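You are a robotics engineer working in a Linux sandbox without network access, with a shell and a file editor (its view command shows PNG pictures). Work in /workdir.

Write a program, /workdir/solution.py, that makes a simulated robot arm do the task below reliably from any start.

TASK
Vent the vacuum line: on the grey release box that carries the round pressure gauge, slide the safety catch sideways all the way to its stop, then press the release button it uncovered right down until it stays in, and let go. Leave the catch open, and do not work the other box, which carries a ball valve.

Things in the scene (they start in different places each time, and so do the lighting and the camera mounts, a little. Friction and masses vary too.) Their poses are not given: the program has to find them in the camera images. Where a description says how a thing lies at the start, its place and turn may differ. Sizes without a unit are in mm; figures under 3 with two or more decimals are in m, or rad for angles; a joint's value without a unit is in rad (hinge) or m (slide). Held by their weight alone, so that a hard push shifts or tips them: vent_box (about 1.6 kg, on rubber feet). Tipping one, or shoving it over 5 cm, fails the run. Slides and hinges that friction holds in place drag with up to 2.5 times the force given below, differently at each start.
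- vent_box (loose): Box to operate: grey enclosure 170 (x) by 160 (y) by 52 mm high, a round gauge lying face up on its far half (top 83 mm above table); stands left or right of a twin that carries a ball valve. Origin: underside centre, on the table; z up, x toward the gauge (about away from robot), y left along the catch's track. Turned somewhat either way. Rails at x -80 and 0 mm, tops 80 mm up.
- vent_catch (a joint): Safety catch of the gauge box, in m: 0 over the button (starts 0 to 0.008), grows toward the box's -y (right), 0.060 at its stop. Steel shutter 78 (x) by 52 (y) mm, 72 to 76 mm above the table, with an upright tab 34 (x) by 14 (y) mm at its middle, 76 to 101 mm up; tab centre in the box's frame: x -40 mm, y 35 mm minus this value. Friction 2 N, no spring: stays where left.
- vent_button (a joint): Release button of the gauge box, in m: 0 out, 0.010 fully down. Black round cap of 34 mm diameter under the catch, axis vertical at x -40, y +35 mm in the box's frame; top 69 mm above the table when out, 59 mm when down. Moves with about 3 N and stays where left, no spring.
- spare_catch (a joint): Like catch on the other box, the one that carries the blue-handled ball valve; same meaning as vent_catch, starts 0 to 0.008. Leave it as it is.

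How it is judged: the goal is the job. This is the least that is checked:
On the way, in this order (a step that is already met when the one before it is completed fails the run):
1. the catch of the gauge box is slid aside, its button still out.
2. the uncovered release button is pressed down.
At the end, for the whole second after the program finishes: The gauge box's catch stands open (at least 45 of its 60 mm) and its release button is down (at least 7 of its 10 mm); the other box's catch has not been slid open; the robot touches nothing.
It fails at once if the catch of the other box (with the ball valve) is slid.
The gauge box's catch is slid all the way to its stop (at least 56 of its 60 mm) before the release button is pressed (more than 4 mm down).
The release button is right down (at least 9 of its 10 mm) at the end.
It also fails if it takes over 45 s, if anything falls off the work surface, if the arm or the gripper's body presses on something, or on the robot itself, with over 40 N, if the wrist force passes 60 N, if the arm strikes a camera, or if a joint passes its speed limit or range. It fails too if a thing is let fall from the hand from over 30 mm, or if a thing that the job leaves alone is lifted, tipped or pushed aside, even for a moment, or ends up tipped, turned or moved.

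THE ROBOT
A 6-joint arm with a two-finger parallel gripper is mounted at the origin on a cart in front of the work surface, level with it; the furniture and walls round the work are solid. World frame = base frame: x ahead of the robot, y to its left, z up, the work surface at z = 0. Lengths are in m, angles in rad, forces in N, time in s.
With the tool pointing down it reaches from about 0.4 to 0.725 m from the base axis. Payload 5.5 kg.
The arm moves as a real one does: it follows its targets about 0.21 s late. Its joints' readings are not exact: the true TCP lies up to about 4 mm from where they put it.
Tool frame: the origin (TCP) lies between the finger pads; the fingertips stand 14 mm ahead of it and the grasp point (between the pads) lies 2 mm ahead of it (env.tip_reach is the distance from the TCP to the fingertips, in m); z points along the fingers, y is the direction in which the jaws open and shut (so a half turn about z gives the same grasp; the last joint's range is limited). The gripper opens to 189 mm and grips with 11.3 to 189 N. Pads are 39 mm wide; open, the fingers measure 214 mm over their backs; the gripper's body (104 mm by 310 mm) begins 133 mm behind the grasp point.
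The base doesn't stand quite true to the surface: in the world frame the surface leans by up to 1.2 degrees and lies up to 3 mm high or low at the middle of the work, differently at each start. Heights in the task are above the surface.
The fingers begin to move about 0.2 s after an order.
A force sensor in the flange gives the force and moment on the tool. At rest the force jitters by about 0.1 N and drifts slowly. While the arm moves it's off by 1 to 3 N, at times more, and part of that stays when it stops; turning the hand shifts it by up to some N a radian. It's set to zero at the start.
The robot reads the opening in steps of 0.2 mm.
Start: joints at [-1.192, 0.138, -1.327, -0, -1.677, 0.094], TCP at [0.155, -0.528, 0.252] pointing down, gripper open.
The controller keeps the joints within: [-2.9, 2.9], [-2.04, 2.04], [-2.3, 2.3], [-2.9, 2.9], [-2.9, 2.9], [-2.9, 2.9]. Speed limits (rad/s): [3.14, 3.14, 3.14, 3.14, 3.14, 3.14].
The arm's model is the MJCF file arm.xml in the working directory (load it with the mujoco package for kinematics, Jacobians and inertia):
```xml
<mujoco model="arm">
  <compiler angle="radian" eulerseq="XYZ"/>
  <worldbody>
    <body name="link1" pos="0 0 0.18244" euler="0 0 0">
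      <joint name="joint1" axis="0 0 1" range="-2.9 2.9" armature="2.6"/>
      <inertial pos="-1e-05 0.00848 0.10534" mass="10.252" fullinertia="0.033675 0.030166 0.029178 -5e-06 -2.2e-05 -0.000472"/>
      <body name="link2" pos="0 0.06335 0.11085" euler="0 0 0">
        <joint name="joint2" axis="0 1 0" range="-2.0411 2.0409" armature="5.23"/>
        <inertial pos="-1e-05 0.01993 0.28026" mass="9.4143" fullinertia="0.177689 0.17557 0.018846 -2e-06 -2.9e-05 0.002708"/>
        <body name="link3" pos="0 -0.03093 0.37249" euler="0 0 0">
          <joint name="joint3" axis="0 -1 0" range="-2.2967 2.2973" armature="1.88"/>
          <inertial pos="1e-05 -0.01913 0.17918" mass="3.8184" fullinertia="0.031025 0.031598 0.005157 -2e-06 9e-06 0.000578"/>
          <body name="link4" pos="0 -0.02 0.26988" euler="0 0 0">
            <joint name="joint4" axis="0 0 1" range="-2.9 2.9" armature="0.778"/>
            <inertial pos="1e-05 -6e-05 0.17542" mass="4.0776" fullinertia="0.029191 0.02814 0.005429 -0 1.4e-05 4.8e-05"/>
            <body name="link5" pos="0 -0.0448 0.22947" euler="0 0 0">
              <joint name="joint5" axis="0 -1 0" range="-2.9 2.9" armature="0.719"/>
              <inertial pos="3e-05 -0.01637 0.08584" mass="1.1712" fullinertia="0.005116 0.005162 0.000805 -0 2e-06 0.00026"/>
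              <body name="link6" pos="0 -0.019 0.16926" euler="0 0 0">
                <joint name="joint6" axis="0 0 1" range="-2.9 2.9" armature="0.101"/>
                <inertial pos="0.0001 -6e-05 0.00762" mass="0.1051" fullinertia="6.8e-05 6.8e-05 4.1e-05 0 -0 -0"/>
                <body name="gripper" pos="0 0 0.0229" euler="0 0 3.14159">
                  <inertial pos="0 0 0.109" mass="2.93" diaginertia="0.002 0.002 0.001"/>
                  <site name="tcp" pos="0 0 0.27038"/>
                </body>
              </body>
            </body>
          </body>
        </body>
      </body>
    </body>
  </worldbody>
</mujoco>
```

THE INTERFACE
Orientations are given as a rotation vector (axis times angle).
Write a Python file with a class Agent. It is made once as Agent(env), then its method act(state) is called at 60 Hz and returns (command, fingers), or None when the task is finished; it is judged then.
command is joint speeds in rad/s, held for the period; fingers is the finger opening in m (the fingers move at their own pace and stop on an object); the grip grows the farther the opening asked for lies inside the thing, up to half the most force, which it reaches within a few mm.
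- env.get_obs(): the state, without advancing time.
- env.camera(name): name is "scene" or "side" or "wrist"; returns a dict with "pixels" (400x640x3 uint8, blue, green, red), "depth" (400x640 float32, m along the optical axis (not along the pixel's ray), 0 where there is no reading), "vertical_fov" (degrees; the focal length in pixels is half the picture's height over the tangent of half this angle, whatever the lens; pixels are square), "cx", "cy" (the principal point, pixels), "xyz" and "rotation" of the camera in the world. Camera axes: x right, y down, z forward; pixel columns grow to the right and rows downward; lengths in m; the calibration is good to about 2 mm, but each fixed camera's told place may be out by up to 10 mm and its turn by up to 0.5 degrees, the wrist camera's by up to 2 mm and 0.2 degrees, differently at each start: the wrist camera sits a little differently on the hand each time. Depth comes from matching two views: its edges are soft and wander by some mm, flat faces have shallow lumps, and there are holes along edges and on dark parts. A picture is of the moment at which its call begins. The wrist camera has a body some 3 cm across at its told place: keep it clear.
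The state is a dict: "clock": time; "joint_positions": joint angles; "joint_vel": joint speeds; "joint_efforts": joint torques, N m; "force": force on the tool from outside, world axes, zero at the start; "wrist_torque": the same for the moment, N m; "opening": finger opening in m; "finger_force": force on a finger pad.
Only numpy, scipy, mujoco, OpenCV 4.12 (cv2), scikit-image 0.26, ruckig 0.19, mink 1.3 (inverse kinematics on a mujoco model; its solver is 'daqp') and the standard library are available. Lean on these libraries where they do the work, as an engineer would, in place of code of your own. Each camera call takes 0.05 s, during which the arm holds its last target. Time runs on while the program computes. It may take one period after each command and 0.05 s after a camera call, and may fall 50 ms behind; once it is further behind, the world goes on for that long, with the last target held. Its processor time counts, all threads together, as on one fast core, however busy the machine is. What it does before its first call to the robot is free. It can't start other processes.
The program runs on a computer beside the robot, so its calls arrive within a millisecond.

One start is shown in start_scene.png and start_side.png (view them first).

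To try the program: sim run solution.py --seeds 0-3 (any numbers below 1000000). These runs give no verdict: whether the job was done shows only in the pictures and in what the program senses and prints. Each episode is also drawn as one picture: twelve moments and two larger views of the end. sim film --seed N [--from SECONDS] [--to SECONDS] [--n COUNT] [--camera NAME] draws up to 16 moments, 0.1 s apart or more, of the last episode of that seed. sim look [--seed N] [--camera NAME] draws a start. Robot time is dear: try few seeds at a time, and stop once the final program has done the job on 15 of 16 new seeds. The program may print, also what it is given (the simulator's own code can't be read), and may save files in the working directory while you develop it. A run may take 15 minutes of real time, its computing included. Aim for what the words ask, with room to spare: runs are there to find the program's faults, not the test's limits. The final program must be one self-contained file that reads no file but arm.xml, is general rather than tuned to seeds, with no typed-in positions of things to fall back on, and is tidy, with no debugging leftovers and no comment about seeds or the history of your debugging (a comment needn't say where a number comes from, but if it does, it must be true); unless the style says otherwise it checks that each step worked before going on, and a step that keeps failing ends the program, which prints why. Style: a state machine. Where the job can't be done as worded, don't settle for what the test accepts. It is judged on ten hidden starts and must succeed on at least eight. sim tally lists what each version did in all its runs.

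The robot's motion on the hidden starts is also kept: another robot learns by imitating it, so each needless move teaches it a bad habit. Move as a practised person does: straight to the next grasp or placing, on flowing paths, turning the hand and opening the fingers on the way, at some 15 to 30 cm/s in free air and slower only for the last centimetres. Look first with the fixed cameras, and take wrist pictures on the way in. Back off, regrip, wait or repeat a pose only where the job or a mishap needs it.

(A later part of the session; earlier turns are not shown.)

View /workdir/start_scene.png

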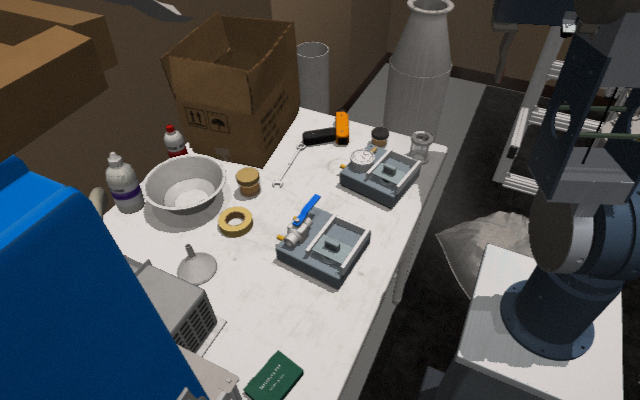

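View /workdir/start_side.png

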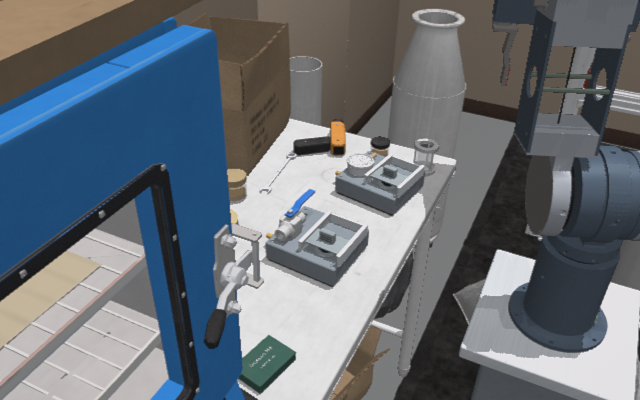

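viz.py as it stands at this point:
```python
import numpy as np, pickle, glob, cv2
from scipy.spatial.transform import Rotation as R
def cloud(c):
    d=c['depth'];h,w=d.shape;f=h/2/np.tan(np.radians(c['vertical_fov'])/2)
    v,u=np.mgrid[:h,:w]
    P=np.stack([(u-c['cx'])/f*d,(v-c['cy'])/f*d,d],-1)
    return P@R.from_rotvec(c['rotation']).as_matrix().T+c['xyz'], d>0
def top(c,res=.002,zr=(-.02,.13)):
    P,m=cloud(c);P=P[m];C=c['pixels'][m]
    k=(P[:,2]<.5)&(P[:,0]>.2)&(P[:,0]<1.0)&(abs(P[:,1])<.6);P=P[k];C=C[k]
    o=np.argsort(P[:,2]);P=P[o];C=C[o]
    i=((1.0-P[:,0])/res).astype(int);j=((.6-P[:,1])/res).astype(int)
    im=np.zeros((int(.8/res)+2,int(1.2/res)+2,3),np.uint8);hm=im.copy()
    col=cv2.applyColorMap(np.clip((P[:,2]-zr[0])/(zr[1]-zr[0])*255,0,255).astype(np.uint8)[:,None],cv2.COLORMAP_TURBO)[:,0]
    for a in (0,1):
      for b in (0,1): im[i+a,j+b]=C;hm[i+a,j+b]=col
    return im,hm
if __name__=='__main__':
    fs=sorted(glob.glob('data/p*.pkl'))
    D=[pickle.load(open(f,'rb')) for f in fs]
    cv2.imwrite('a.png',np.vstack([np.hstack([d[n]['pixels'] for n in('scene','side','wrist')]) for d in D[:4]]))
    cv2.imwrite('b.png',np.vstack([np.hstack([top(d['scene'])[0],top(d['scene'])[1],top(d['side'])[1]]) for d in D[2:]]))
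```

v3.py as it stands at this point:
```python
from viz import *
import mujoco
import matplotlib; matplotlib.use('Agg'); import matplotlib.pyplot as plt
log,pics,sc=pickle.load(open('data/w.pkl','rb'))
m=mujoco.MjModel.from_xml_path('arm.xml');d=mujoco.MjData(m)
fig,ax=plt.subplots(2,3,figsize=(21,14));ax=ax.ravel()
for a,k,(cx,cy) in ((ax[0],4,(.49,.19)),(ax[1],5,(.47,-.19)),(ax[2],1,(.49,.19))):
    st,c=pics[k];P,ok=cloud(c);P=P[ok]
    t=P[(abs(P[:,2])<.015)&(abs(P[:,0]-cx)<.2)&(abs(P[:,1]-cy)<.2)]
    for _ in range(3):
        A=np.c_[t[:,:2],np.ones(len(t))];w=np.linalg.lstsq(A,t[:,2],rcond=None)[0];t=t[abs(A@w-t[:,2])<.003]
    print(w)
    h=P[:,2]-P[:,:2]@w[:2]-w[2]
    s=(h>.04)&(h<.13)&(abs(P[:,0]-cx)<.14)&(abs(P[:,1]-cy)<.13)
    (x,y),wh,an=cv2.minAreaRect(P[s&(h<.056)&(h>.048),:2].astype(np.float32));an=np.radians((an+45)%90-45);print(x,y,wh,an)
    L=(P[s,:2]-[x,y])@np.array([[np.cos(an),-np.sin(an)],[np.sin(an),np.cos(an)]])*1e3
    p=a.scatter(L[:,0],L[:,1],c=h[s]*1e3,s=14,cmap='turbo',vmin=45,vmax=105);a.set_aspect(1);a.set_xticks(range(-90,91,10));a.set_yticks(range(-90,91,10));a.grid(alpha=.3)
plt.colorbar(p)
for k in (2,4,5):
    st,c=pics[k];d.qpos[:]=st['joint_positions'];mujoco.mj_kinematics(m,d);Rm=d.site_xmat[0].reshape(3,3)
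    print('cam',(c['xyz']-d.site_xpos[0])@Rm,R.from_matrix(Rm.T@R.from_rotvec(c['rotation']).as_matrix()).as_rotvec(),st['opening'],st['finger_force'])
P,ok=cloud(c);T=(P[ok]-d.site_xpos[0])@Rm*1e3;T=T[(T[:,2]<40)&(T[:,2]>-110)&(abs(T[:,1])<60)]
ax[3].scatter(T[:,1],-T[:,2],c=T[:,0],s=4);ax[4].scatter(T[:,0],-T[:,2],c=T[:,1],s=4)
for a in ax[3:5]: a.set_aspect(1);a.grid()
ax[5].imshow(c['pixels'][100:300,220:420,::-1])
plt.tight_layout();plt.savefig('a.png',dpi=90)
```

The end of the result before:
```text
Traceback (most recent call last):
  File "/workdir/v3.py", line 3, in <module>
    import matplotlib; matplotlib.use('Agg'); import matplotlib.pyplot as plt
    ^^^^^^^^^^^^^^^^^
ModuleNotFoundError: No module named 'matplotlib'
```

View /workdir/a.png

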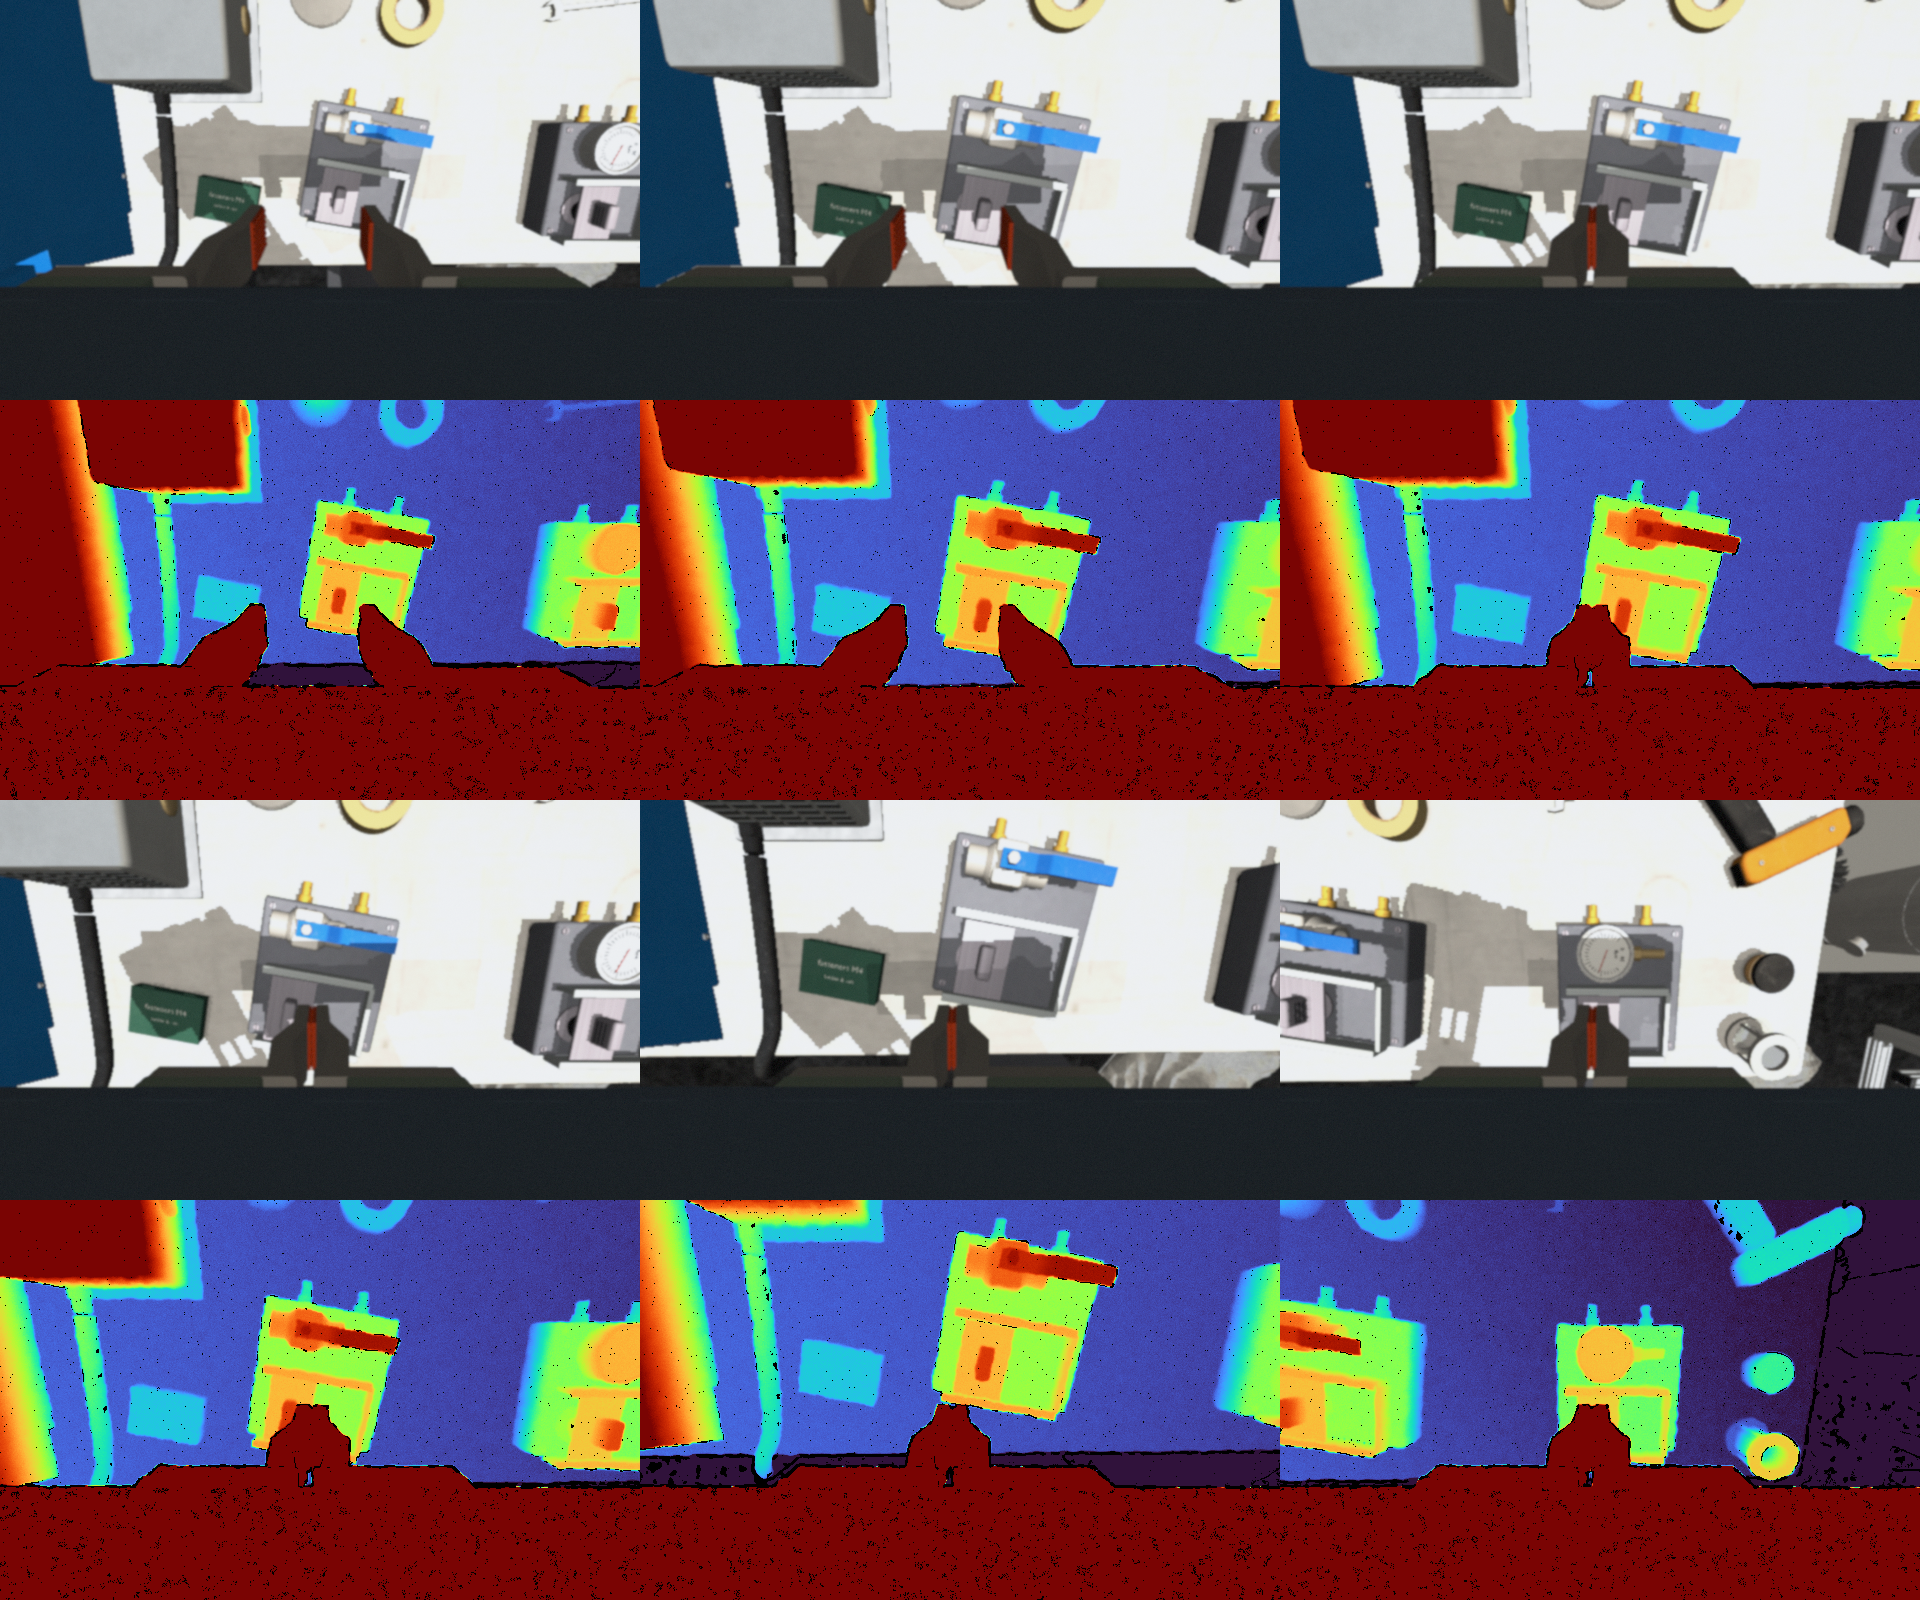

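```bash
cd /workdir; cat >> viz.py <<'E'
def scat(x,y,c,lo,hi,ext=100,s=3,r=2):
    im=np.full((2*ext*s,2*ext*s,3),30,np.uint8)
    col=cv2.applyColorMap(np.clip((c-lo)/(hi-lo)*255,0,255).astype(np.uint8)[:,None],cv2.COLORMAP_TURBO)[:,0]
    for k in np.argsort(c): cv2.circle(im,(int(round((x[k]+ext)*s)),int(round((ext-y[k])*s))),r,col[k].tolist(),-1)
    o=im.copy()
    for g in range(-ext,ext,10):
        cv2.line(o,((g+ext)*s,0),((g+ext)*s,9999),(255,255,255));cv2.line(o,(0,(ext-g)*s),(9999,(ext-g)*s),(255,255,255))
    im=cv2.addWeighted(im,.75,o,.25,0)
    for g in range(-ext,ext,20):
        cv2.putText(im,str(g),((g+ext)*s-8,12),0,.4,(255,255,255));cv2.putText(im,str(g),(0,(ext-g)*s+4),0,.4,(255,255,255))
    return im
E
cat > v3.py <<'E'
from viz import *
import mujoco
log,pics,sc=pickle.load(open('data/w.pkl','rb'))
m=mujoco.MjModel.from_xml_path('arm.xml');d=mujoco.MjData(m)
I=[]
for k,(cx,cy) in ((4,(.49,.19)),(5,(.47,-.19)),(1,(.49,.19))):
    st,c=pics[k];P,ok=cloud(c);P=P[ok]
    t=P[(abs(P[:,2])<.015)&(abs(P[:,0]-cx)<.2)&(abs(P[:,1]-cy)<.2)]
    for _ in range(3):
        A=np.c_[t[:,:2],np.ones(len(t))];w=np.linalg.lstsq(A,t[:,2],rcond=None)[0];t=t[abs(A@w-t[:,2])<.003]
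    print(w)
    h=P[:,2]-P[:,:2]@w[:2]-w[2]
    s=(h>.04)&(h<.13)&(abs(P[:,0]-cx)<.14)&(abs(P[:,1]-cy)<.13)
    (x,y),wh,an=cv2.minAreaRect(P[s&(h<.056)&(h>.048),:2].astype(np.float32));an=np.radians((an+45)%90-45);print(x,y,wh,an)
    L=(P[s,:2]-[x,y])@np.array([[np.cos(an),-np.sin(an)],[np.sin(an),np.cos(an)]])*1e3
    I.append(scat(L[:,0],L[:,1],h[s]*1e3,45,105))
    print(np.histogram(h[s]*1e3,np.arange(46,106,1))[0])
for k in (2,4,5):
    st,c=pics[k];d.qpos[:]=st['joint_positions'];mujoco.mj_kinematics(m,d);Rm=d.site_xmat[0].reshape(3,3)
    print('cam',(c['xyz']-d.site_xpos[0])@Rm,R.from_matrix(Rm.T@R.from_rotvec(c['rotation']).as_matrix()).as_rotvec(),st['opening'],st['finger_force'])
P,ok=cloud(c);T=(P[ok]-d.site_xpos[0])@Rm*1e3;T=T[(T[:,2]<40)&(T[:,2]>-110)&(abs(T[:,1])<60)]
I+=[scat(T[:,1],-T[:,2],T[:,0],-30,30,r=1),scat(T[:,0],-T[:,2],T[:,1],-30,30,r=1),cv2.resize(c['pixels'][100:300,220:420],(600,600),interpolation=2)]
cv2.imwrite('a.png',np.vstack([np.hstack(I[:3]),np.hstack(I[3:])]))
E
python v3.py
```

View /workdir/a.png

```text
[-0.0015646   0.00984464  0.00066881]
0.5057812929153442 0.20672444999217987 (0.2676551938056946, 0.193312868475914) -0.2248819829781985
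[  44   69   88  232 1604 4579 3480  817  218  175  150  143  112   98
  128  110  108  118  128  118  122  131  140  152  170  167  232  350
  598 1402  965  309  449  697  420  148  101  142  169  197  191   89
   93   97  167  342  282  100   53   37   47   39   65  116  190  103
   21   42   53]
[-0.00693746  0.01330117  0.00114635]
0.4742971658706665 -0.20025017857551575 (0.15708322823047638, 0.18459168076515198) -0.011816845230845092
[  26   39   40   89  591 2208 2638  908  213  118  126  123   93   74
   70   57   86   80   75   82   88   87  114  143  138  123  156  153
  138  213  239  144  224  621 1173  827  320   87   10    4    3    5
    3    2    1    0    2    0    0    1    1    6    0    1    2    3
    1    3    1]
[-0.00190843  0.00996253  0.00081214]
0.5084399580955505 0.183675155043602 (0.2672950029373169, 0.24961258471012115) 0.10505939138242894
[  49   46   67  182 1083 3044 2279  631  212  126   97   91   89   96
   86   84   75   76   87   65   82   78   65   92  113  142  171  210
  483 1040  642  270  379  496  258   93   97   93  127  160  126   84
   82   98  135  274  215   82   47   46   59   47   70  117  152   84
   41   53   54]
cam [ 0.083777    0.00555763 -0.23022235] [-0.18179071 -0.182746    1.56331224] 0.00049 0.0
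cam [ 0.08377767  0.00555707 -0.23022745] [-0.18179138 -0.18272618  1.56331498] 0.00049 0.0
cam [ 0.08378381  0.00555681 -0.23023551] [-0.18177269 -0.18271771  1.56331428] 0.00049 0.0
```

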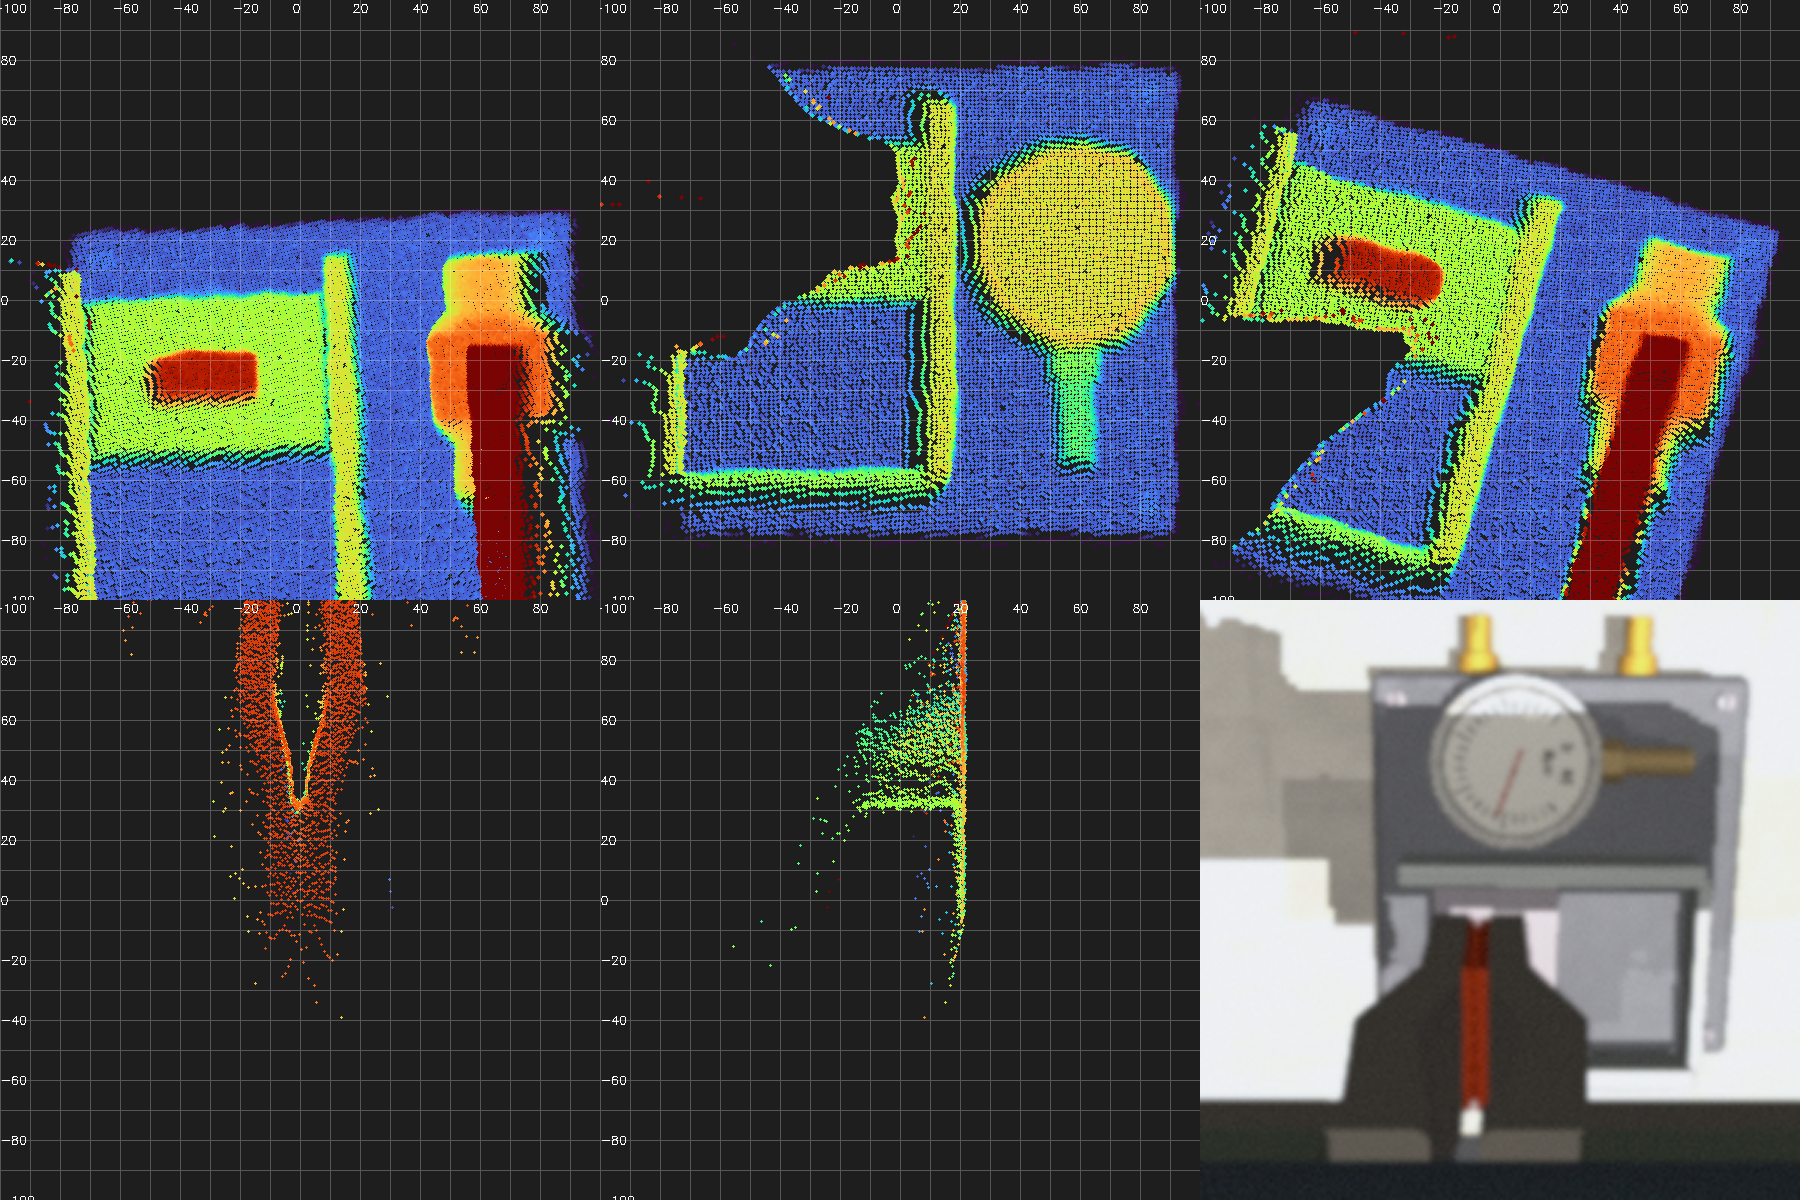

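```bash
cd /workdir; cat > solution.py <<'E'
"""Vent the vacuum line: slide the gauge box's safety catch open, then press its release button.

The shut fingers serve as one fingertip. They come down beside the catch's tab, push it until
the stop is felt, step back over the button, press it until it bottoms out, and lift away.
A fixed camera picks the box; wrist pictures place it exactly and confirm each step.

Lengths are in m, angles in rad, forces in N. A pose is (x, y, z, roll, pitch, yaw) of the
fingertip, the angles being zero for a hand that points down with its camera toward +x.
"""
from collections import deque
from dataclasses import dataclass
from enum import Enum, auto

import cv2
import mink
import mujoco
import numpy as np
import ruckig
from scipy.optimize import least_squares
from scipy.spatial.transform import Rotation

DT = 1 / 60

# The boxes, in their own frame. Blocks are (x0, x1, y0, y1, z0, z1).
DECK_Z = 0.052
BODY = (-0.085, 0.085, -0.080, 0.080, 0.0, DECK_Z)
TRACK = [(-0.088, -0.080, -0.064, 0.066, DECK_Z, 0.080),
         (0.000, 0.008, -0.064, 0.066, DECK_Z, 0.080),
         (-0.080, 0.000, -0.062, -0.055, DECK_Z, 0.076)]
SHUTTER = (-0.079, -0.001, 0.009, 0.061, 0.072, 0.076)      # with the catch shut
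TAB = (-0.057, -0.023, 0.028, 0.042, 0.076, 0.101)          # with the catch shut
CATCH_TRAVEL = 0.060
GAUGE_XY, GAUGE_RADIUS, GAUGE_Z = (0.048, 0.020), 0.033, 0.083
BUTTON_XY, BUTTON_RADIUS = (-0.040, 0.035), 0.017
BUTTON_OUT_Z, BUTTON_DOWN_Z = 0.069, 0.059

# Where the fingertip goes, in the box's frame.
FINGER_HALF = 0.0125        # half the thickness of the shut fingers
HOVER_Z = 0.190
PUSH_Z = 0.087              # over the rails, under the top of the tab
CLEAR_Z = 0.160
TAB_GAP = 0.011             # room left beside the tab on the way down
DOUBT = 0.004               # a hard stop is expected within this of where it was seen

# Speeds and forces.
SWING_SPEED, NEAR_SPEED, SLIDE_SPEED, CREEP_SPEED = 0.29, 0.16, 0.06, 0.010
TURN_RADIUS = 0.15          # path length that a radian of turn counts for
STOP_FORCE = 3.0            # over the catch's own drag
PRESS_FORCE = 13.0
BUMP_FORCE = 15.0
MAX_TRIES = 3

CELL = 0.005                # of the height map
POINTING_DOWN = Rotation.from_euler("x", np.pi)


# ---------------------------------------------------------------------------------- vision

@dataclass
class Frame:
    """A frame given in the world."""
    rotation: Rotation
    origin: np.ndarray

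    def to_world(self, points):
        return self.rotation.apply(points) + self.origin

    def to_local(self, points):
        return (points - self.origin) @ self.rotation.as_matrix()

    def shifted(self, x, y, z, yaw):
        return Frame(self.rotation * Rotation.from_euler("z", yaw), self.to_world([x, y, z]))

    def pose(self, x, y, z):
        """The pose of a fingertip at this point, square to the frame."""
        return np.r_[self.to_world([x, y, z]), self.rotation.as_euler("xyz")]


@dataclass
class Box:
    frame: Frame
    catch: float = 0.004
    match: float = 0.0      # share of the points on the box that lie on its model

    def push_pose(self, catch, z=PUSH_Z):
        """The pose at which the fingers touch the tab when the catch has this value."""
        return self.frame.pose(BUTTON_XY[0], TAB[3] + FINGER_HALF - catch, z)

    def button_pose(self, z):
        return self.frame.pose(*BUTTON_XY, z)


def point_cloud(shot, step=1, hand_depth=0.0):
    """World points and colours of a picture, less the hand, which is nearer than hand_depth."""
    depth = shot["depth"]
    valid = depth > 0
    if hand_depth:
        hand = (valid & (depth < hand_depth)).astype(np.uint8)
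        valid &= cv2.dilate(hand, np.ones((11, 11), np.uint8)) == 0
    rows, cols = (step * index for index in np.nonzero(valid[::step, ::step]))
    focal = depth.shape[0] / 2 / np.tan(np.radians(shot["vertical_fov"]) / 2)
    z = depth[rows, cols]
    local = np.c_[(cols - shot["cx"]) * z / focal, (rows - shot["cy"]) * z / focal, z]
    points = local @ Rotation.from_rotvec(shot["rotation"]).as_matrix().T + shot["xyz"]
    low = (points[:, 2] > -0.04) & (points[:, 2] < 0.16)
    return points[low], shot["pixels"][rows[low], cols[low]]


def fit_table(points):
    """The work surface's frame, or None if too little of it is seen."""
    points = points[np.abs(points[:, 2]) < 0.035][::3]
    if len(points) < 200:
        return None
    design = np.c_[points[:, :2], np.ones(len(points))]
    plane = np.array([0, 0, np.median(points[:, 2])])
    for band in (0.015, 0.008, 0.005, 0.004):
        on = np.abs(design @ plane - points[:, 2]) < band
        plane = np.linalg.lstsq(design[on], points[on, 2], rcond=None)[0]
    return Frame(Rotation.from_rotvec([plane[1], -plane[0], 0]), np.array([0, 0, plane[2]]))


def over(block, x, y, margin=0.0):
    return ((x > block[0] - margin) & (x < block[1] + margin)
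            & (y > block[2] - margin) & (y < block[3] + margin))


def box_template(yaw, half):
    """Votes for a box of this yaw from cells at table, deck and track height."""
    u, v = np.mgrid[-half:half + 1, -half:half + 1] * CELL
    x, y = np.cos(yaw) * u + np.sin(yaw) * v, np.cos(yaw) * v - np.sin(yaw) * u
    votes = np.zeros(x.shape + (3,), np.float32)
    votes[over(BODY, x, y, 0.022)] = (0.5, -1, -1)
    votes[over(BODY, x, y)] = (-1, 1, -0.5)
    votes[over(BODY, x, y) & (x > 0.015) & (np.abs(y) < 0.065)] = (-1, 0.5, 0.5)
    for block in TRACK + [SHUTTER]:
        votes[over(block, x, y, 0.002)] = (-1, -0.5, 1.5)
    return votes


def search_boxes(points, table, centre, extent, yaws, count):
    """The frames of the best matches for a box in a height map round centre, with their scores."""
    half = int(0.13 / CELL)
    size = 2 * (int(extent / CELL) + half) + 1
    corner = np.asarray(centre) - size // 2 * CELL
    local = table.to_local(points)
    cells = np.round((local[:, :2] - corner) / CELL).astype(int)
    inside = ((cells >= 0) & (cells < size)).all(axis=1)
    height = np.full((size, size), -1.0)
    np.maximum.at(height, tuple(cells[inside].T), local[inside, 2])
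    levels = np.dstack([np.abs(height) < 0.015,
                        (height > 0.040) & (height <= 0.065),
                        (height > 0.065) & (height < 0.125)]).astype(np.float32)
    scores = np.array([cv2.matchTemplate(levels, box_template(yaw, half), cv2.TM_CCORR)
                       for yaw in yaws])
    rows, cols = np.indices(scores.shape[1:])
    found = []
    for _ in range(count):
        k, i, j = np.unravel_index(scores.argmax(), scores.shape)
        x, y = corner + (np.array([i, j]) + half) * CELL
        found.append((table.shifted(x, y, 0, yaws[k]), scores[k, i, j] * CELL ** 2))
        scores[:, np.hypot(rows - i, cols - j) * CELL < 0.15] = -np.inf
    return found


def model_distance(points, catch):
    """Signed distance of box-frame points from the gauge box's surface."""
    blocks = np.array([BODY, *TRACK, SHUTTER, TAB])
    blocks[-2:, 2:4] -= catch
    x, y, z = points.T
    outside = [np.maximum(blocks[:, 2 * k, None] - axis, axis - blocks[:, 2 * k + 1, None])
               for k, axis in enumerate((x, y, z))]
    gauge = np.maximum(np.hypot(x - GAUGE_XY[0], y - GAUGE_XY[1]) - GAUGE_RADIUS, z - GAUGE_Z)
    return np.minimum(np.maximum.reduce(outside).min(axis=0), gauge)


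def fit_box(points, guess):
    """Refine a box's frame and catch on a wrist cloud; its match is 0 if it is out of sight."""
    local = guess.frame.to_local(points)
    x, y, z = local.T
    local = local[over(BODY, x, y, 0.008) & (z > 0.02) & (z < 0.11)]
    if len(local) < 500:
        return Box(guess.frame, guess.catch)
    local = local[np.linspace(0, len(local) - 1, min(len(local), 2500)).astype(int)]

    def residuals(p):
        turn = Rotation.from_euler("z", p[3]).as_matrix()
        return model_distance((local - p[:3]) @ turn, p[4])

    fit = least_squares(residuals, [0, 0, 0, 0, guess.catch], loss="soft_l1", f_scale=0.001,
                        x_scale=[1, 1, 1, 10, 1], ftol=1e-3, max_nfev=12)
    return Box(guess.frame.shifted(*fit.x[:4]), fit.x[4], np.mean(np.abs(fit.fun) < 0.003))


def fittings(points, colours, frame):
    """What stands on a box's far half: the shares of blue valve handle and of gauge face."""
    x, y, z = frame.to_local(points).T
    blue, _, red = colours.T.astype(float)
    far_half = over(BODY, x, y, 0.01) & (x > 0.015) & (z > 0.04)
    handle = far_half & (z > 0.07) & (blue > 1.5 * red + 20)
    disc = np.hypot(x - GAUGE_XY[0], y - GAUGE_XY[1]) < 0.7 * GAUGE_RADIUS
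    face = disc & (np.abs(z - GAUGE_Z) < 0.008)
    return handle.sum() / max(far_half.sum(), 1), face.sum() / max(disc.sum(), 1)


def carries_gauge(points, colours, frame):
    handle, face = fittings(points, colours, frame)
    return handle < 0.03 and face > 0.4


def find_gauge_box(shot):
    """The gauge box, roughly, from a fixed camera; None unless exactly one box has a gauge."""
    points, colours = point_cloud(shot)
    reachable = (points[:, 0] > 0.25) & (np.hypot(points[:, 0], points[:, 1]) < 0.87)
    points, colours = points[reachable], colours[reachable]
    table = fit_table(points)
    if table is None:
        return None
    found = search_boxes(points, table, (0.5, 0), 0.45, np.radians(np.arange(-75, 76, 5)), 2)
    frames = [frame for frame, score in found
              if score > 0.008 and carries_gauge(points, colours, frame)]
    return Box(frames[0]) if len(frames) == 1 else None


def locate_box(shot, rough):
    """The gauge box, exactly, from a wrist picture taken above it; None if it isn't there."""
    points, colours = point_cloud(shot, step=2, hand_depth=0.27)
    near = np.linalg.norm(points[:, :2] - rough.frame.origin[:2], axis=1) < 0.25
    points, colours = points[near], colours[near]
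    table = fit_table(points)
    if table is None:
        return None
    yaws = rough.frame.rotation.as_euler("xyz")[2] + np.radians(np.arange(-12, 13, 4))
    (frame, _), = search_boxes(points, table, rough.frame.origin[:2], 0.04, yaws, 1)
    box = fit_box(points, Box(frame, rough.catch))
    return box if box.match > 0.7 and carries_gauge(points, colours, box.frame) else None


def button_depth(points, box):
    """How far down the button's cap is seen to be, or None if it is hidden."""
    x, y, z = box.frame.to_local(points).T
    cap = np.hypot(x - BUTTON_XY[0], y - BUTTON_XY[1]) < 0.7 * BUTTON_RADIUS
    return BUTTON_OUT_Z - np.median(z[cap]) if cap.sum() >= 15 else None


# ---------------------------------------------------------------------------------- motion

class Stroke:
    """A jerk-limited move along path(0..1) whose last `creep` metres are at creeping speed."""

    def __init__(self, path, length, speed, creep=0.0):
        self.path, self.length = path, max(length, 1e-6)
        self.fast_length = max(self.length - creep, 0.1 * self.length)
        self.time = self.travelled = 0.0
        move = ruckig.InputParameter(1)
        move.target_position = [self.fast_length]
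        move.target_velocity = [CREEP_SPEED if creep else 0.0]
        move.max_velocity, move.max_acceleration, move.max_jerk = [speed], [0.6], [5.0]
        self.profile = ruckig.Trajectory(1)
        ruckig.Ruckig(1).calculate(move, self.profile)

    @property
    def remaining(self):
        return self.length - self.travelled

    def advance(self):
        """Go on for a period; returns the offset of the point reached from the path's end."""
        self.time += DT
        late = self.time - self.profile.duration
        if late < 0:
            self.travelled = self.profile.at_time(self.time)[0][0]
        else:
            self.travelled = min(self.fast_length + CREEP_SPEED * late, self.length)
        return self.path(self.travelled / self.length) - self.path(1.0)


class Arm:
    """Steers the fingertip along strokes. Strokes that overlap add up, which rounds corners."""

    def __init__(self, joints, tip_reach):
        model = mujoco.MjModel.from_xml_path("arm.xml")
        model.site("tcp").pos[2] += tip_reach
        self.commanded = mink.Configuration(model, joints)
        self.measured = mink.Configuration(model, joints)
        self.task = mink.FrameTask("tcp", "site", position_cost=1.0, orientation_cost=0.3)
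        self.limits = [mink.ConfigurationLimit(model),
                       mink.VelocityLimit(model, {model.joint(k).name: 2.0 for k in range(6)})]
        self.setpoint = self.goal = self.pose_at(joints)
        self.strokes = []

    def pose_at(self, joints):
        self.measured.update(joints)
        tip = self.measured.get_transform_frame_to_world("tcp", "site")
        turn = Rotation.from_matrix(tip.rotation().as_matrix()) * POINTING_DOWN.inv()
        return np.r_[tip.translation(), turn.as_euler("xyz")]

    def move_to(self, pose, speed, creep=0.0):
        """Add a straight stroke from the end of the present ones."""
        start = self.goal
        return self._add(lambda s: start + s * (pose - start), speed, creep)

    def swing_to(self, pose, speed):
        """Add a stroke that curves round the base, keeping the arm within its reach."""
        start, end = (np.r_[np.hypot(p[0], p[1]), np.arctan2(p[1], p[0]), p[2:]]
                      for p in (self.goal, pose))

        def path(s):
            radius, bearing, *rest = start + s * (end - start)
            return np.array([radius * np.cos(bearing), radius * np.sin(bearing), *rest])

        return self._add(path, speed, 0.0)

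    def _add(self, path, speed, creep):
        steps = np.diff([path(s) for s in np.linspace(0, 1, 9)], axis=0)
        length = max(np.linalg.norm(steps[:, :3], axis=1).sum(),
                     TURN_RADIUS * np.linalg.norm(steps[:, 3:], axis=1).sum())
        self.strokes.append(Stroke(path, length, speed, creep))
        self.goal = path(1.0)
        return self.strokes[-1]

    def halt(self):
        self.strokes, self.goal = [], self.setpoint

    def step(self):
        """The joint speeds for the next period."""
        self.setpoint = self.goal + sum(stroke.advance() for stroke in self.strokes)
        self.strokes = [stroke for stroke in self.strokes if stroke.remaining > 0]
        turn = Rotation.from_euler("xyz", self.setpoint[3:]) * POINTING_DOWN
        self.task.set_target(mink.SE3.from_rotation_and_translation(
            mink.SO3.from_matrix(turn.as_matrix()), self.setpoint[:3]))
        speeds = mink.solve_ik(self.commanded, [self.task], DT, "daqp", damping=1e-6,
                               limits=self.limits)
        self.commanded.integrate_inplace(speeds, DT)
        return speeds


# --------------------------------------------------------------------------- state machine

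class State(Enum):
    FIND_BOX = auto()
    APPROACH = auto()
    DESCEND = auto()
    SLIDE = auto()
    CHECK_CATCH = auto()
    PRESS = auto()
    CHECK_BUTTON = auto()
    BACK_OFF = auto()
    GIVE_UP = auto()
    DONE = auto()


class Agent:
    """Each state is a generator that yields once a period and returns the next state."""

    def __init__(self, env):
        self.env = env
        self.arm = self.box = self.tip = None
        self.forces = deque(maxlen=12)
        self.force_zero = np.zeros(3)
        self.failures = {}
        self.machine = self.run()

    def act(self, state):
        if self.arm is None:
            self.arm = Arm(state["joint_positions"], self.env.tip_reach)
        self.tip = self.arm.pose_at(state["joint_positions"])[:3]
        self.forces.append(state["force"])
        if next(self.machine, State.DONE) is State.DONE:
            return None
        return self.arm.step(), 0.0

    def run(self):
        handlers = {State.FIND_BOX: self.find_box, State.APPROACH: self.approach,
                    State.DESCEND: self.descend, State.SLIDE: self.slide,
                    State.CHECK_CATCH: self.check_catch, State.PRESS: self.press,
                    State.CHECK_BUTTON: self.check_button, State.BACK_OFF: self.back_off,
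                    State.GIVE_UP: self.give_up}
        self.state = State.FIND_BOX
        while self.state is not State.DONE:
            self.state = yield from handlers[self.state]()

    def retry(self, state, why):
        """The state to go to after the present one has failed."""
        count = self.failures[self.state] = self.failures.get(self.state, 0) + 1
        if count >= MAX_TRIES:
            print(f"Giving up: {self.state.name} failed {count} times: {why}.")
            return State.GIVE_UP
        print(f"{self.state.name}: {why}; trying again.")
        return state

    def zero_force(self):
        self.force_zero = np.mean(self.forces, axis=0)

    def force(self):
        """The force on the fingers in the box's axes, lightly smoothed."""
        recent = np.mean(list(self.forces)[-3:], axis=0)
        return self.box.frame.rotation.inv().apply(recent - self.force_zero)

    def tip_on_box(self):
        return self.box.frame.to_local(self.tip)

    def settle(self):
        """Wait for the lagging arm to reach the end of its strokes."""
        while self.arm.strokes:
            yield
        for _ in range(30):
            if np.linalg.norm(self.tip - self.arm.goal[:3]) < 0.002:
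                break
            yield

    def lift_to(self, height):
        x, y, z = self.box.frame.to_local(self.arm.goal[:3])
        return self.arm.move_to(self.box.frame.pose(x, y, max(z, height)), NEAR_SPEED)

    def find_box(self):
        for camera in ("scene", "side"):
            self.box = find_gauge_box(self.env.camera(camera))
            yield
            if self.box:
                return State.APPROACH
        return self.retry(State.FIND_BOX, "the fixed cameras show no box with a gauge")

    def approach(self):
        """Swing over the box, and place it exactly from a wrist picture on the way in."""
        hover = self.box.push_pose(self.box.catch - TAB_GAP, HOVER_Z)
        self.arm.swing_to(hover, SWING_SPEED)
        while self.arm.strokes and np.linalg.norm(self.tip - hover[:3]) > 0.09:
            yield
        box = locate_box(self.env.camera("wrist"), self.box)
        if box is None:
            yield from self.settle()
            return self.retry(State.APPROACH, "the wrist camera does not confirm the gauge box")
        self.box = box
        return State.DESCEND

    def descend(self):
        """Come down beside the tab."""
        beside = self.box.catch - TAB_GAP
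        self.arm.move_to(self.box.push_pose(beside, HOVER_Z), NEAR_SPEED)
        stroke = self.arm.move_to(self.box.push_pose(beside), NEAR_SPEED)
        self.zero_force()
        while stroke.remaining > 0.004:
            if self.force()[2] > BUMP_FORCE:
                return self.retry(State.BACK_OFF, "the fingers landed on something")
            yield
        return State.SLIDE

    def slide(self):
        """Push the tab along until the force rises over the catch's drag at the stop."""
        self.zero_force()
        self.arm.move_to(self.box.push_pose(CATCH_TRAVEL + 1.5 * DOUBT), SLIDE_SPEED,
                         creep=2.5 * DOUBT)
        end = self.box.frame.to_local(self.arm.goal[:3])[1]
        drag = deque(maxlen=30)
        overdue = 0.0
        while overdue < 0.4:
            force = self.force()
            if force[2] > BUMP_FORCE:
                return self.retry(State.BACK_OFF, "the fingers landed on something")
            near_stop = self.tip_on_box()[1] - end < 2.5 * DOUBT
            if not near_stop or not drag:
                drag.append(force[1])
            if force[1] > (np.median(drag) + STOP_FORCE if near_stop else BUMP_FORCE):
                break
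            overdue += 0 if self.arm.strokes else DT
            yield
        self.arm.halt()
        return State.CHECK_CATCH

    def check_catch(self):
        """Start back toward the button, and see on the way that the catch is at its stop."""
        self.arm.move_to(self.box.button_pose(PUSH_Z), NEAR_SPEED)
        pushed_to = self.tip_on_box()[1]
        for _ in range(30):
            if self.tip_on_box()[1] > pushed_to + 0.001:
                break
            yield
        points, _ = point_cloud(self.env.camera("wrist"), hand_depth=0.25)
        box = fit_box(points, Box(self.box.frame, TAB[3] + FINGER_HALF - pushed_to))
        if box.match < 0.7:
            return self.retry(State.BACK_OFF, "the box is not where it was")
        self.box = box
        if box.catch < CATCH_TRAVEL - 0.0025:
            return self.retry(State.SLIDE, f"the catch is open only {box.catch * 1000:.0f} mm")
        return State.PRESS

    def press(self):
        """Press the button until it bottoms out."""
        self.arm.move_to(self.box.button_pose(PUSH_Z), NEAR_SPEED)
        while np.linalg.norm(self.arm.setpoint[:3] - self.arm.goal[:3]) > 0.008:
            yield
        self.zero_force()
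        self.arm.move_to(self.box.button_pose(BUTTON_DOWN_Z - 1.5 * DOUBT), SLIDE_SPEED,
                         creep=2.5 * DOUBT)
        overdue = 0.0
        while overdue < 0.4 and self.force()[2] < PRESS_FORCE:
            overdue += 0 if self.arm.strokes else DT
            yield
        self.arm.halt()
        return State.CHECK_BUTTON

    def check_button(self):
        """Let go, and see from above that the button has stayed down and the catch open."""
        self.lift_to(CLEAR_Z)
        yield from self.settle()
        points, _ = point_cloud(self.env.camera("wrist"), hand_depth=0.27)
        box = fit_box(points, self.box)
        depth = button_depth(points, box)
        if box.match < 0.7 or box.catch < CATCH_TRAVEL - 0.004:
            return self.retry(State.BACK_OFF, "the catch is not seen open")
        self.box = box
        if depth is None or depth < BUTTON_OUT_Z - BUTTON_DOWN_Z - 0.001:
            return self.retry(State.PRESS, "the button is not seen right down")
        print(f"Vented: catch open {box.catch * 1000:.1f} mm, button down {depth * 1000:.1f} mm.")
        return State.DONE

    def back_off(self):
        self.arm.halt()
        self.lift_to(HOVER_Z)
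        yield from self.settle()
        return State.APPROACH

    def give_up(self):
        self.arm.halt()
        if self.box:
            self.lift_to(CLEAR_Z)
        yield from self.settle()
        return State.DONE
E
cat > off.py <<'E'
import pickle,glob,time,numpy as np,cv2
import solution as S
cv2.setNumThreads(1)
for f in sorted(glob.glob('data/p*.pkl')):
    d=pickle.load(open(f,'rb'))
    for n in('scene','side'):
        t=time.process_time();b=S.find_gauge_box(d[n]);t=time.process_time()-t
        P,C=S.point_cloud(d[n]);k=(P[:,0]>.25)&(np.hypot(P[:,0],P[:,1])<.87);P,C=P[k],C[k]
        T=S.fit_table(P)
        print(n,round(t,2),None if b is None else b.frame.origin.round(3),[(fr.origin[:2].round(3).tolist(),int(np.degrees(fr.rotation.as_euler('xyz')[2])),round(float(s),4),np.round(S.fittings(P,C,fr),2).tolist()) for fr,s in S.search_boxes(P,T,(.5,0),.45,np.radians(np.arange(-75,76,5)),3)])
log,pics,sc=pickle.load(open('data/w.pkl','rb'))
b=S.find_gauge_box(sc);t=time.process_time();c=S.locate_box(pics[5][1],b);print(time.process_time()-t,b.frame.pose(0,0,0),c.frame.pose(0,0,0),c.catch,c.match)
E
OMP_NUM_THREADS=1 python off.py
```

```text
scene 0.19 [ 0.53   0.11  -0.009] [([0.53, 0.11], -10, 0.0243, [0.0, 1.0]), ([0.585, -0.18], -15, 0.0192, [0.14, 0.32]), ([0.245, 0.015], 0, 0.0026, [0.0, 0.0])]
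side 0.17 [ 0.545  0.11  -0.002] [([0.545, 0.11], -10, 0.0182, [0.0, 1.0]), ([0.595, -0.17], -10, 0.0182, [0.12, 0.45]), ([0.855, -0.07], -64, 0.0029, [0.0, 0.0])]
scene 0.18 [ 0.55  -0.19  -0.002] [([0.485, 0.11], 5, 0.0221, [0.14, 0.3]), ([0.55, -0.19], 15, 0.0208, [0.0, 1.0]), ([0.88, 0.06], 40, 0.0028, [0.0, 0.0])]
side 0.18 [ 0.545 -0.195  0.006] [([0.48, 0.105], -4, 0.0182, [0.11, 0.27]), ([0.545, -0.195], 15, 0.0182, [0.0, 0.95]), ([0.855, -0.075], 20, 0.0035, [0.0, 0.0])]
scene 0.18 [ 0.495 -0.235 -0.009] [([0.49, 0.125], 5, 0.022, [0.13, 0.26]), ([0.495, -0.235], 20, 0.0207, [0.0, 1.0]), ([0.255, 0.2], 0, 0.0026, [0.0, 0.0])]
side 0.18 [ 0.485 -0.24  -0.003] [([0.48, 0.12], 4, 0.0194, [0.09, 0.39]), ([0.485, -0.24], 20, 0.0175, [0.0, 1.0]), ([0.85, -0.09], -65, 0.0026, [0.0, 0.0])]
scene 0.17 [ 0.575 -0.005  0.002] [([0.575, -0.005], -49, 0.0236, [0.0, 1.0]), ([0.455, -0.255], -14, 0.0195, [0.13, 0.29]), ([0.24, 0.1], 0, 0.0026, [0.0, 0.0])]
side 0.16 [ 0.58  -0.005 -0.013] [([0.58, -0.005], -49, 0.0207, [0.0, 1.0]), ([0.465, -0.25], -14, 0.0169, [0.08, 0.52]), ([0.845, -0.09], -69, 0.0036, [0.0, 0.0])]
scene 0.17 [ 0.495 -0.205 -0.006] [([0.51, 0.15], -9, 0.0232, [0.14, 0.24]), ([0.495, -0.205], 5, 0.0188, [0.0, 1.0]), ([0.255, 0.23], 0, 0.0026, [0.0, 0.0])]
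side 0.17 [ 0.485 -0.195 -0.005] [([0.5, 0.155], -9, 0.018, [0.16, 0.26]), ([0.485, -0.195], 4, 0.0168, [0.0, 0.95]), ([0.245, 0.23], 0, 0.0026, [0.0, 0.0])]
scene 0.18 [0.5   0.13  0.008] [([0.5, 0.13], 4, 0.0239, [0.0, 1.0]), ([0.595, -0.19], 9, 0.0204, [0.11, 0.24]), ([0.245, 0.21], 0, 0.0026, [0.0, 0.0])]
side 0.17 [ 0.505  0.125 -0.008] [([0.505, 0.125], 10, 0.0197, [0.0, 0.88]), ([0.595, -0.19], 10, 0.0181, [0.11, 0.31]), ([0.86, -0.07], 25, 0.0029, [0.0, 0.0])]
0.030530749999999607 [ 0.49499559 -0.20497233 -0.0055509   0.01410323  0.0010002   0.08727352] [ 0.48310154 -0.20172389 -0.0051452   0.01320059  0.00717814 -0.02316105] 0.008150273694529126 0.908
```

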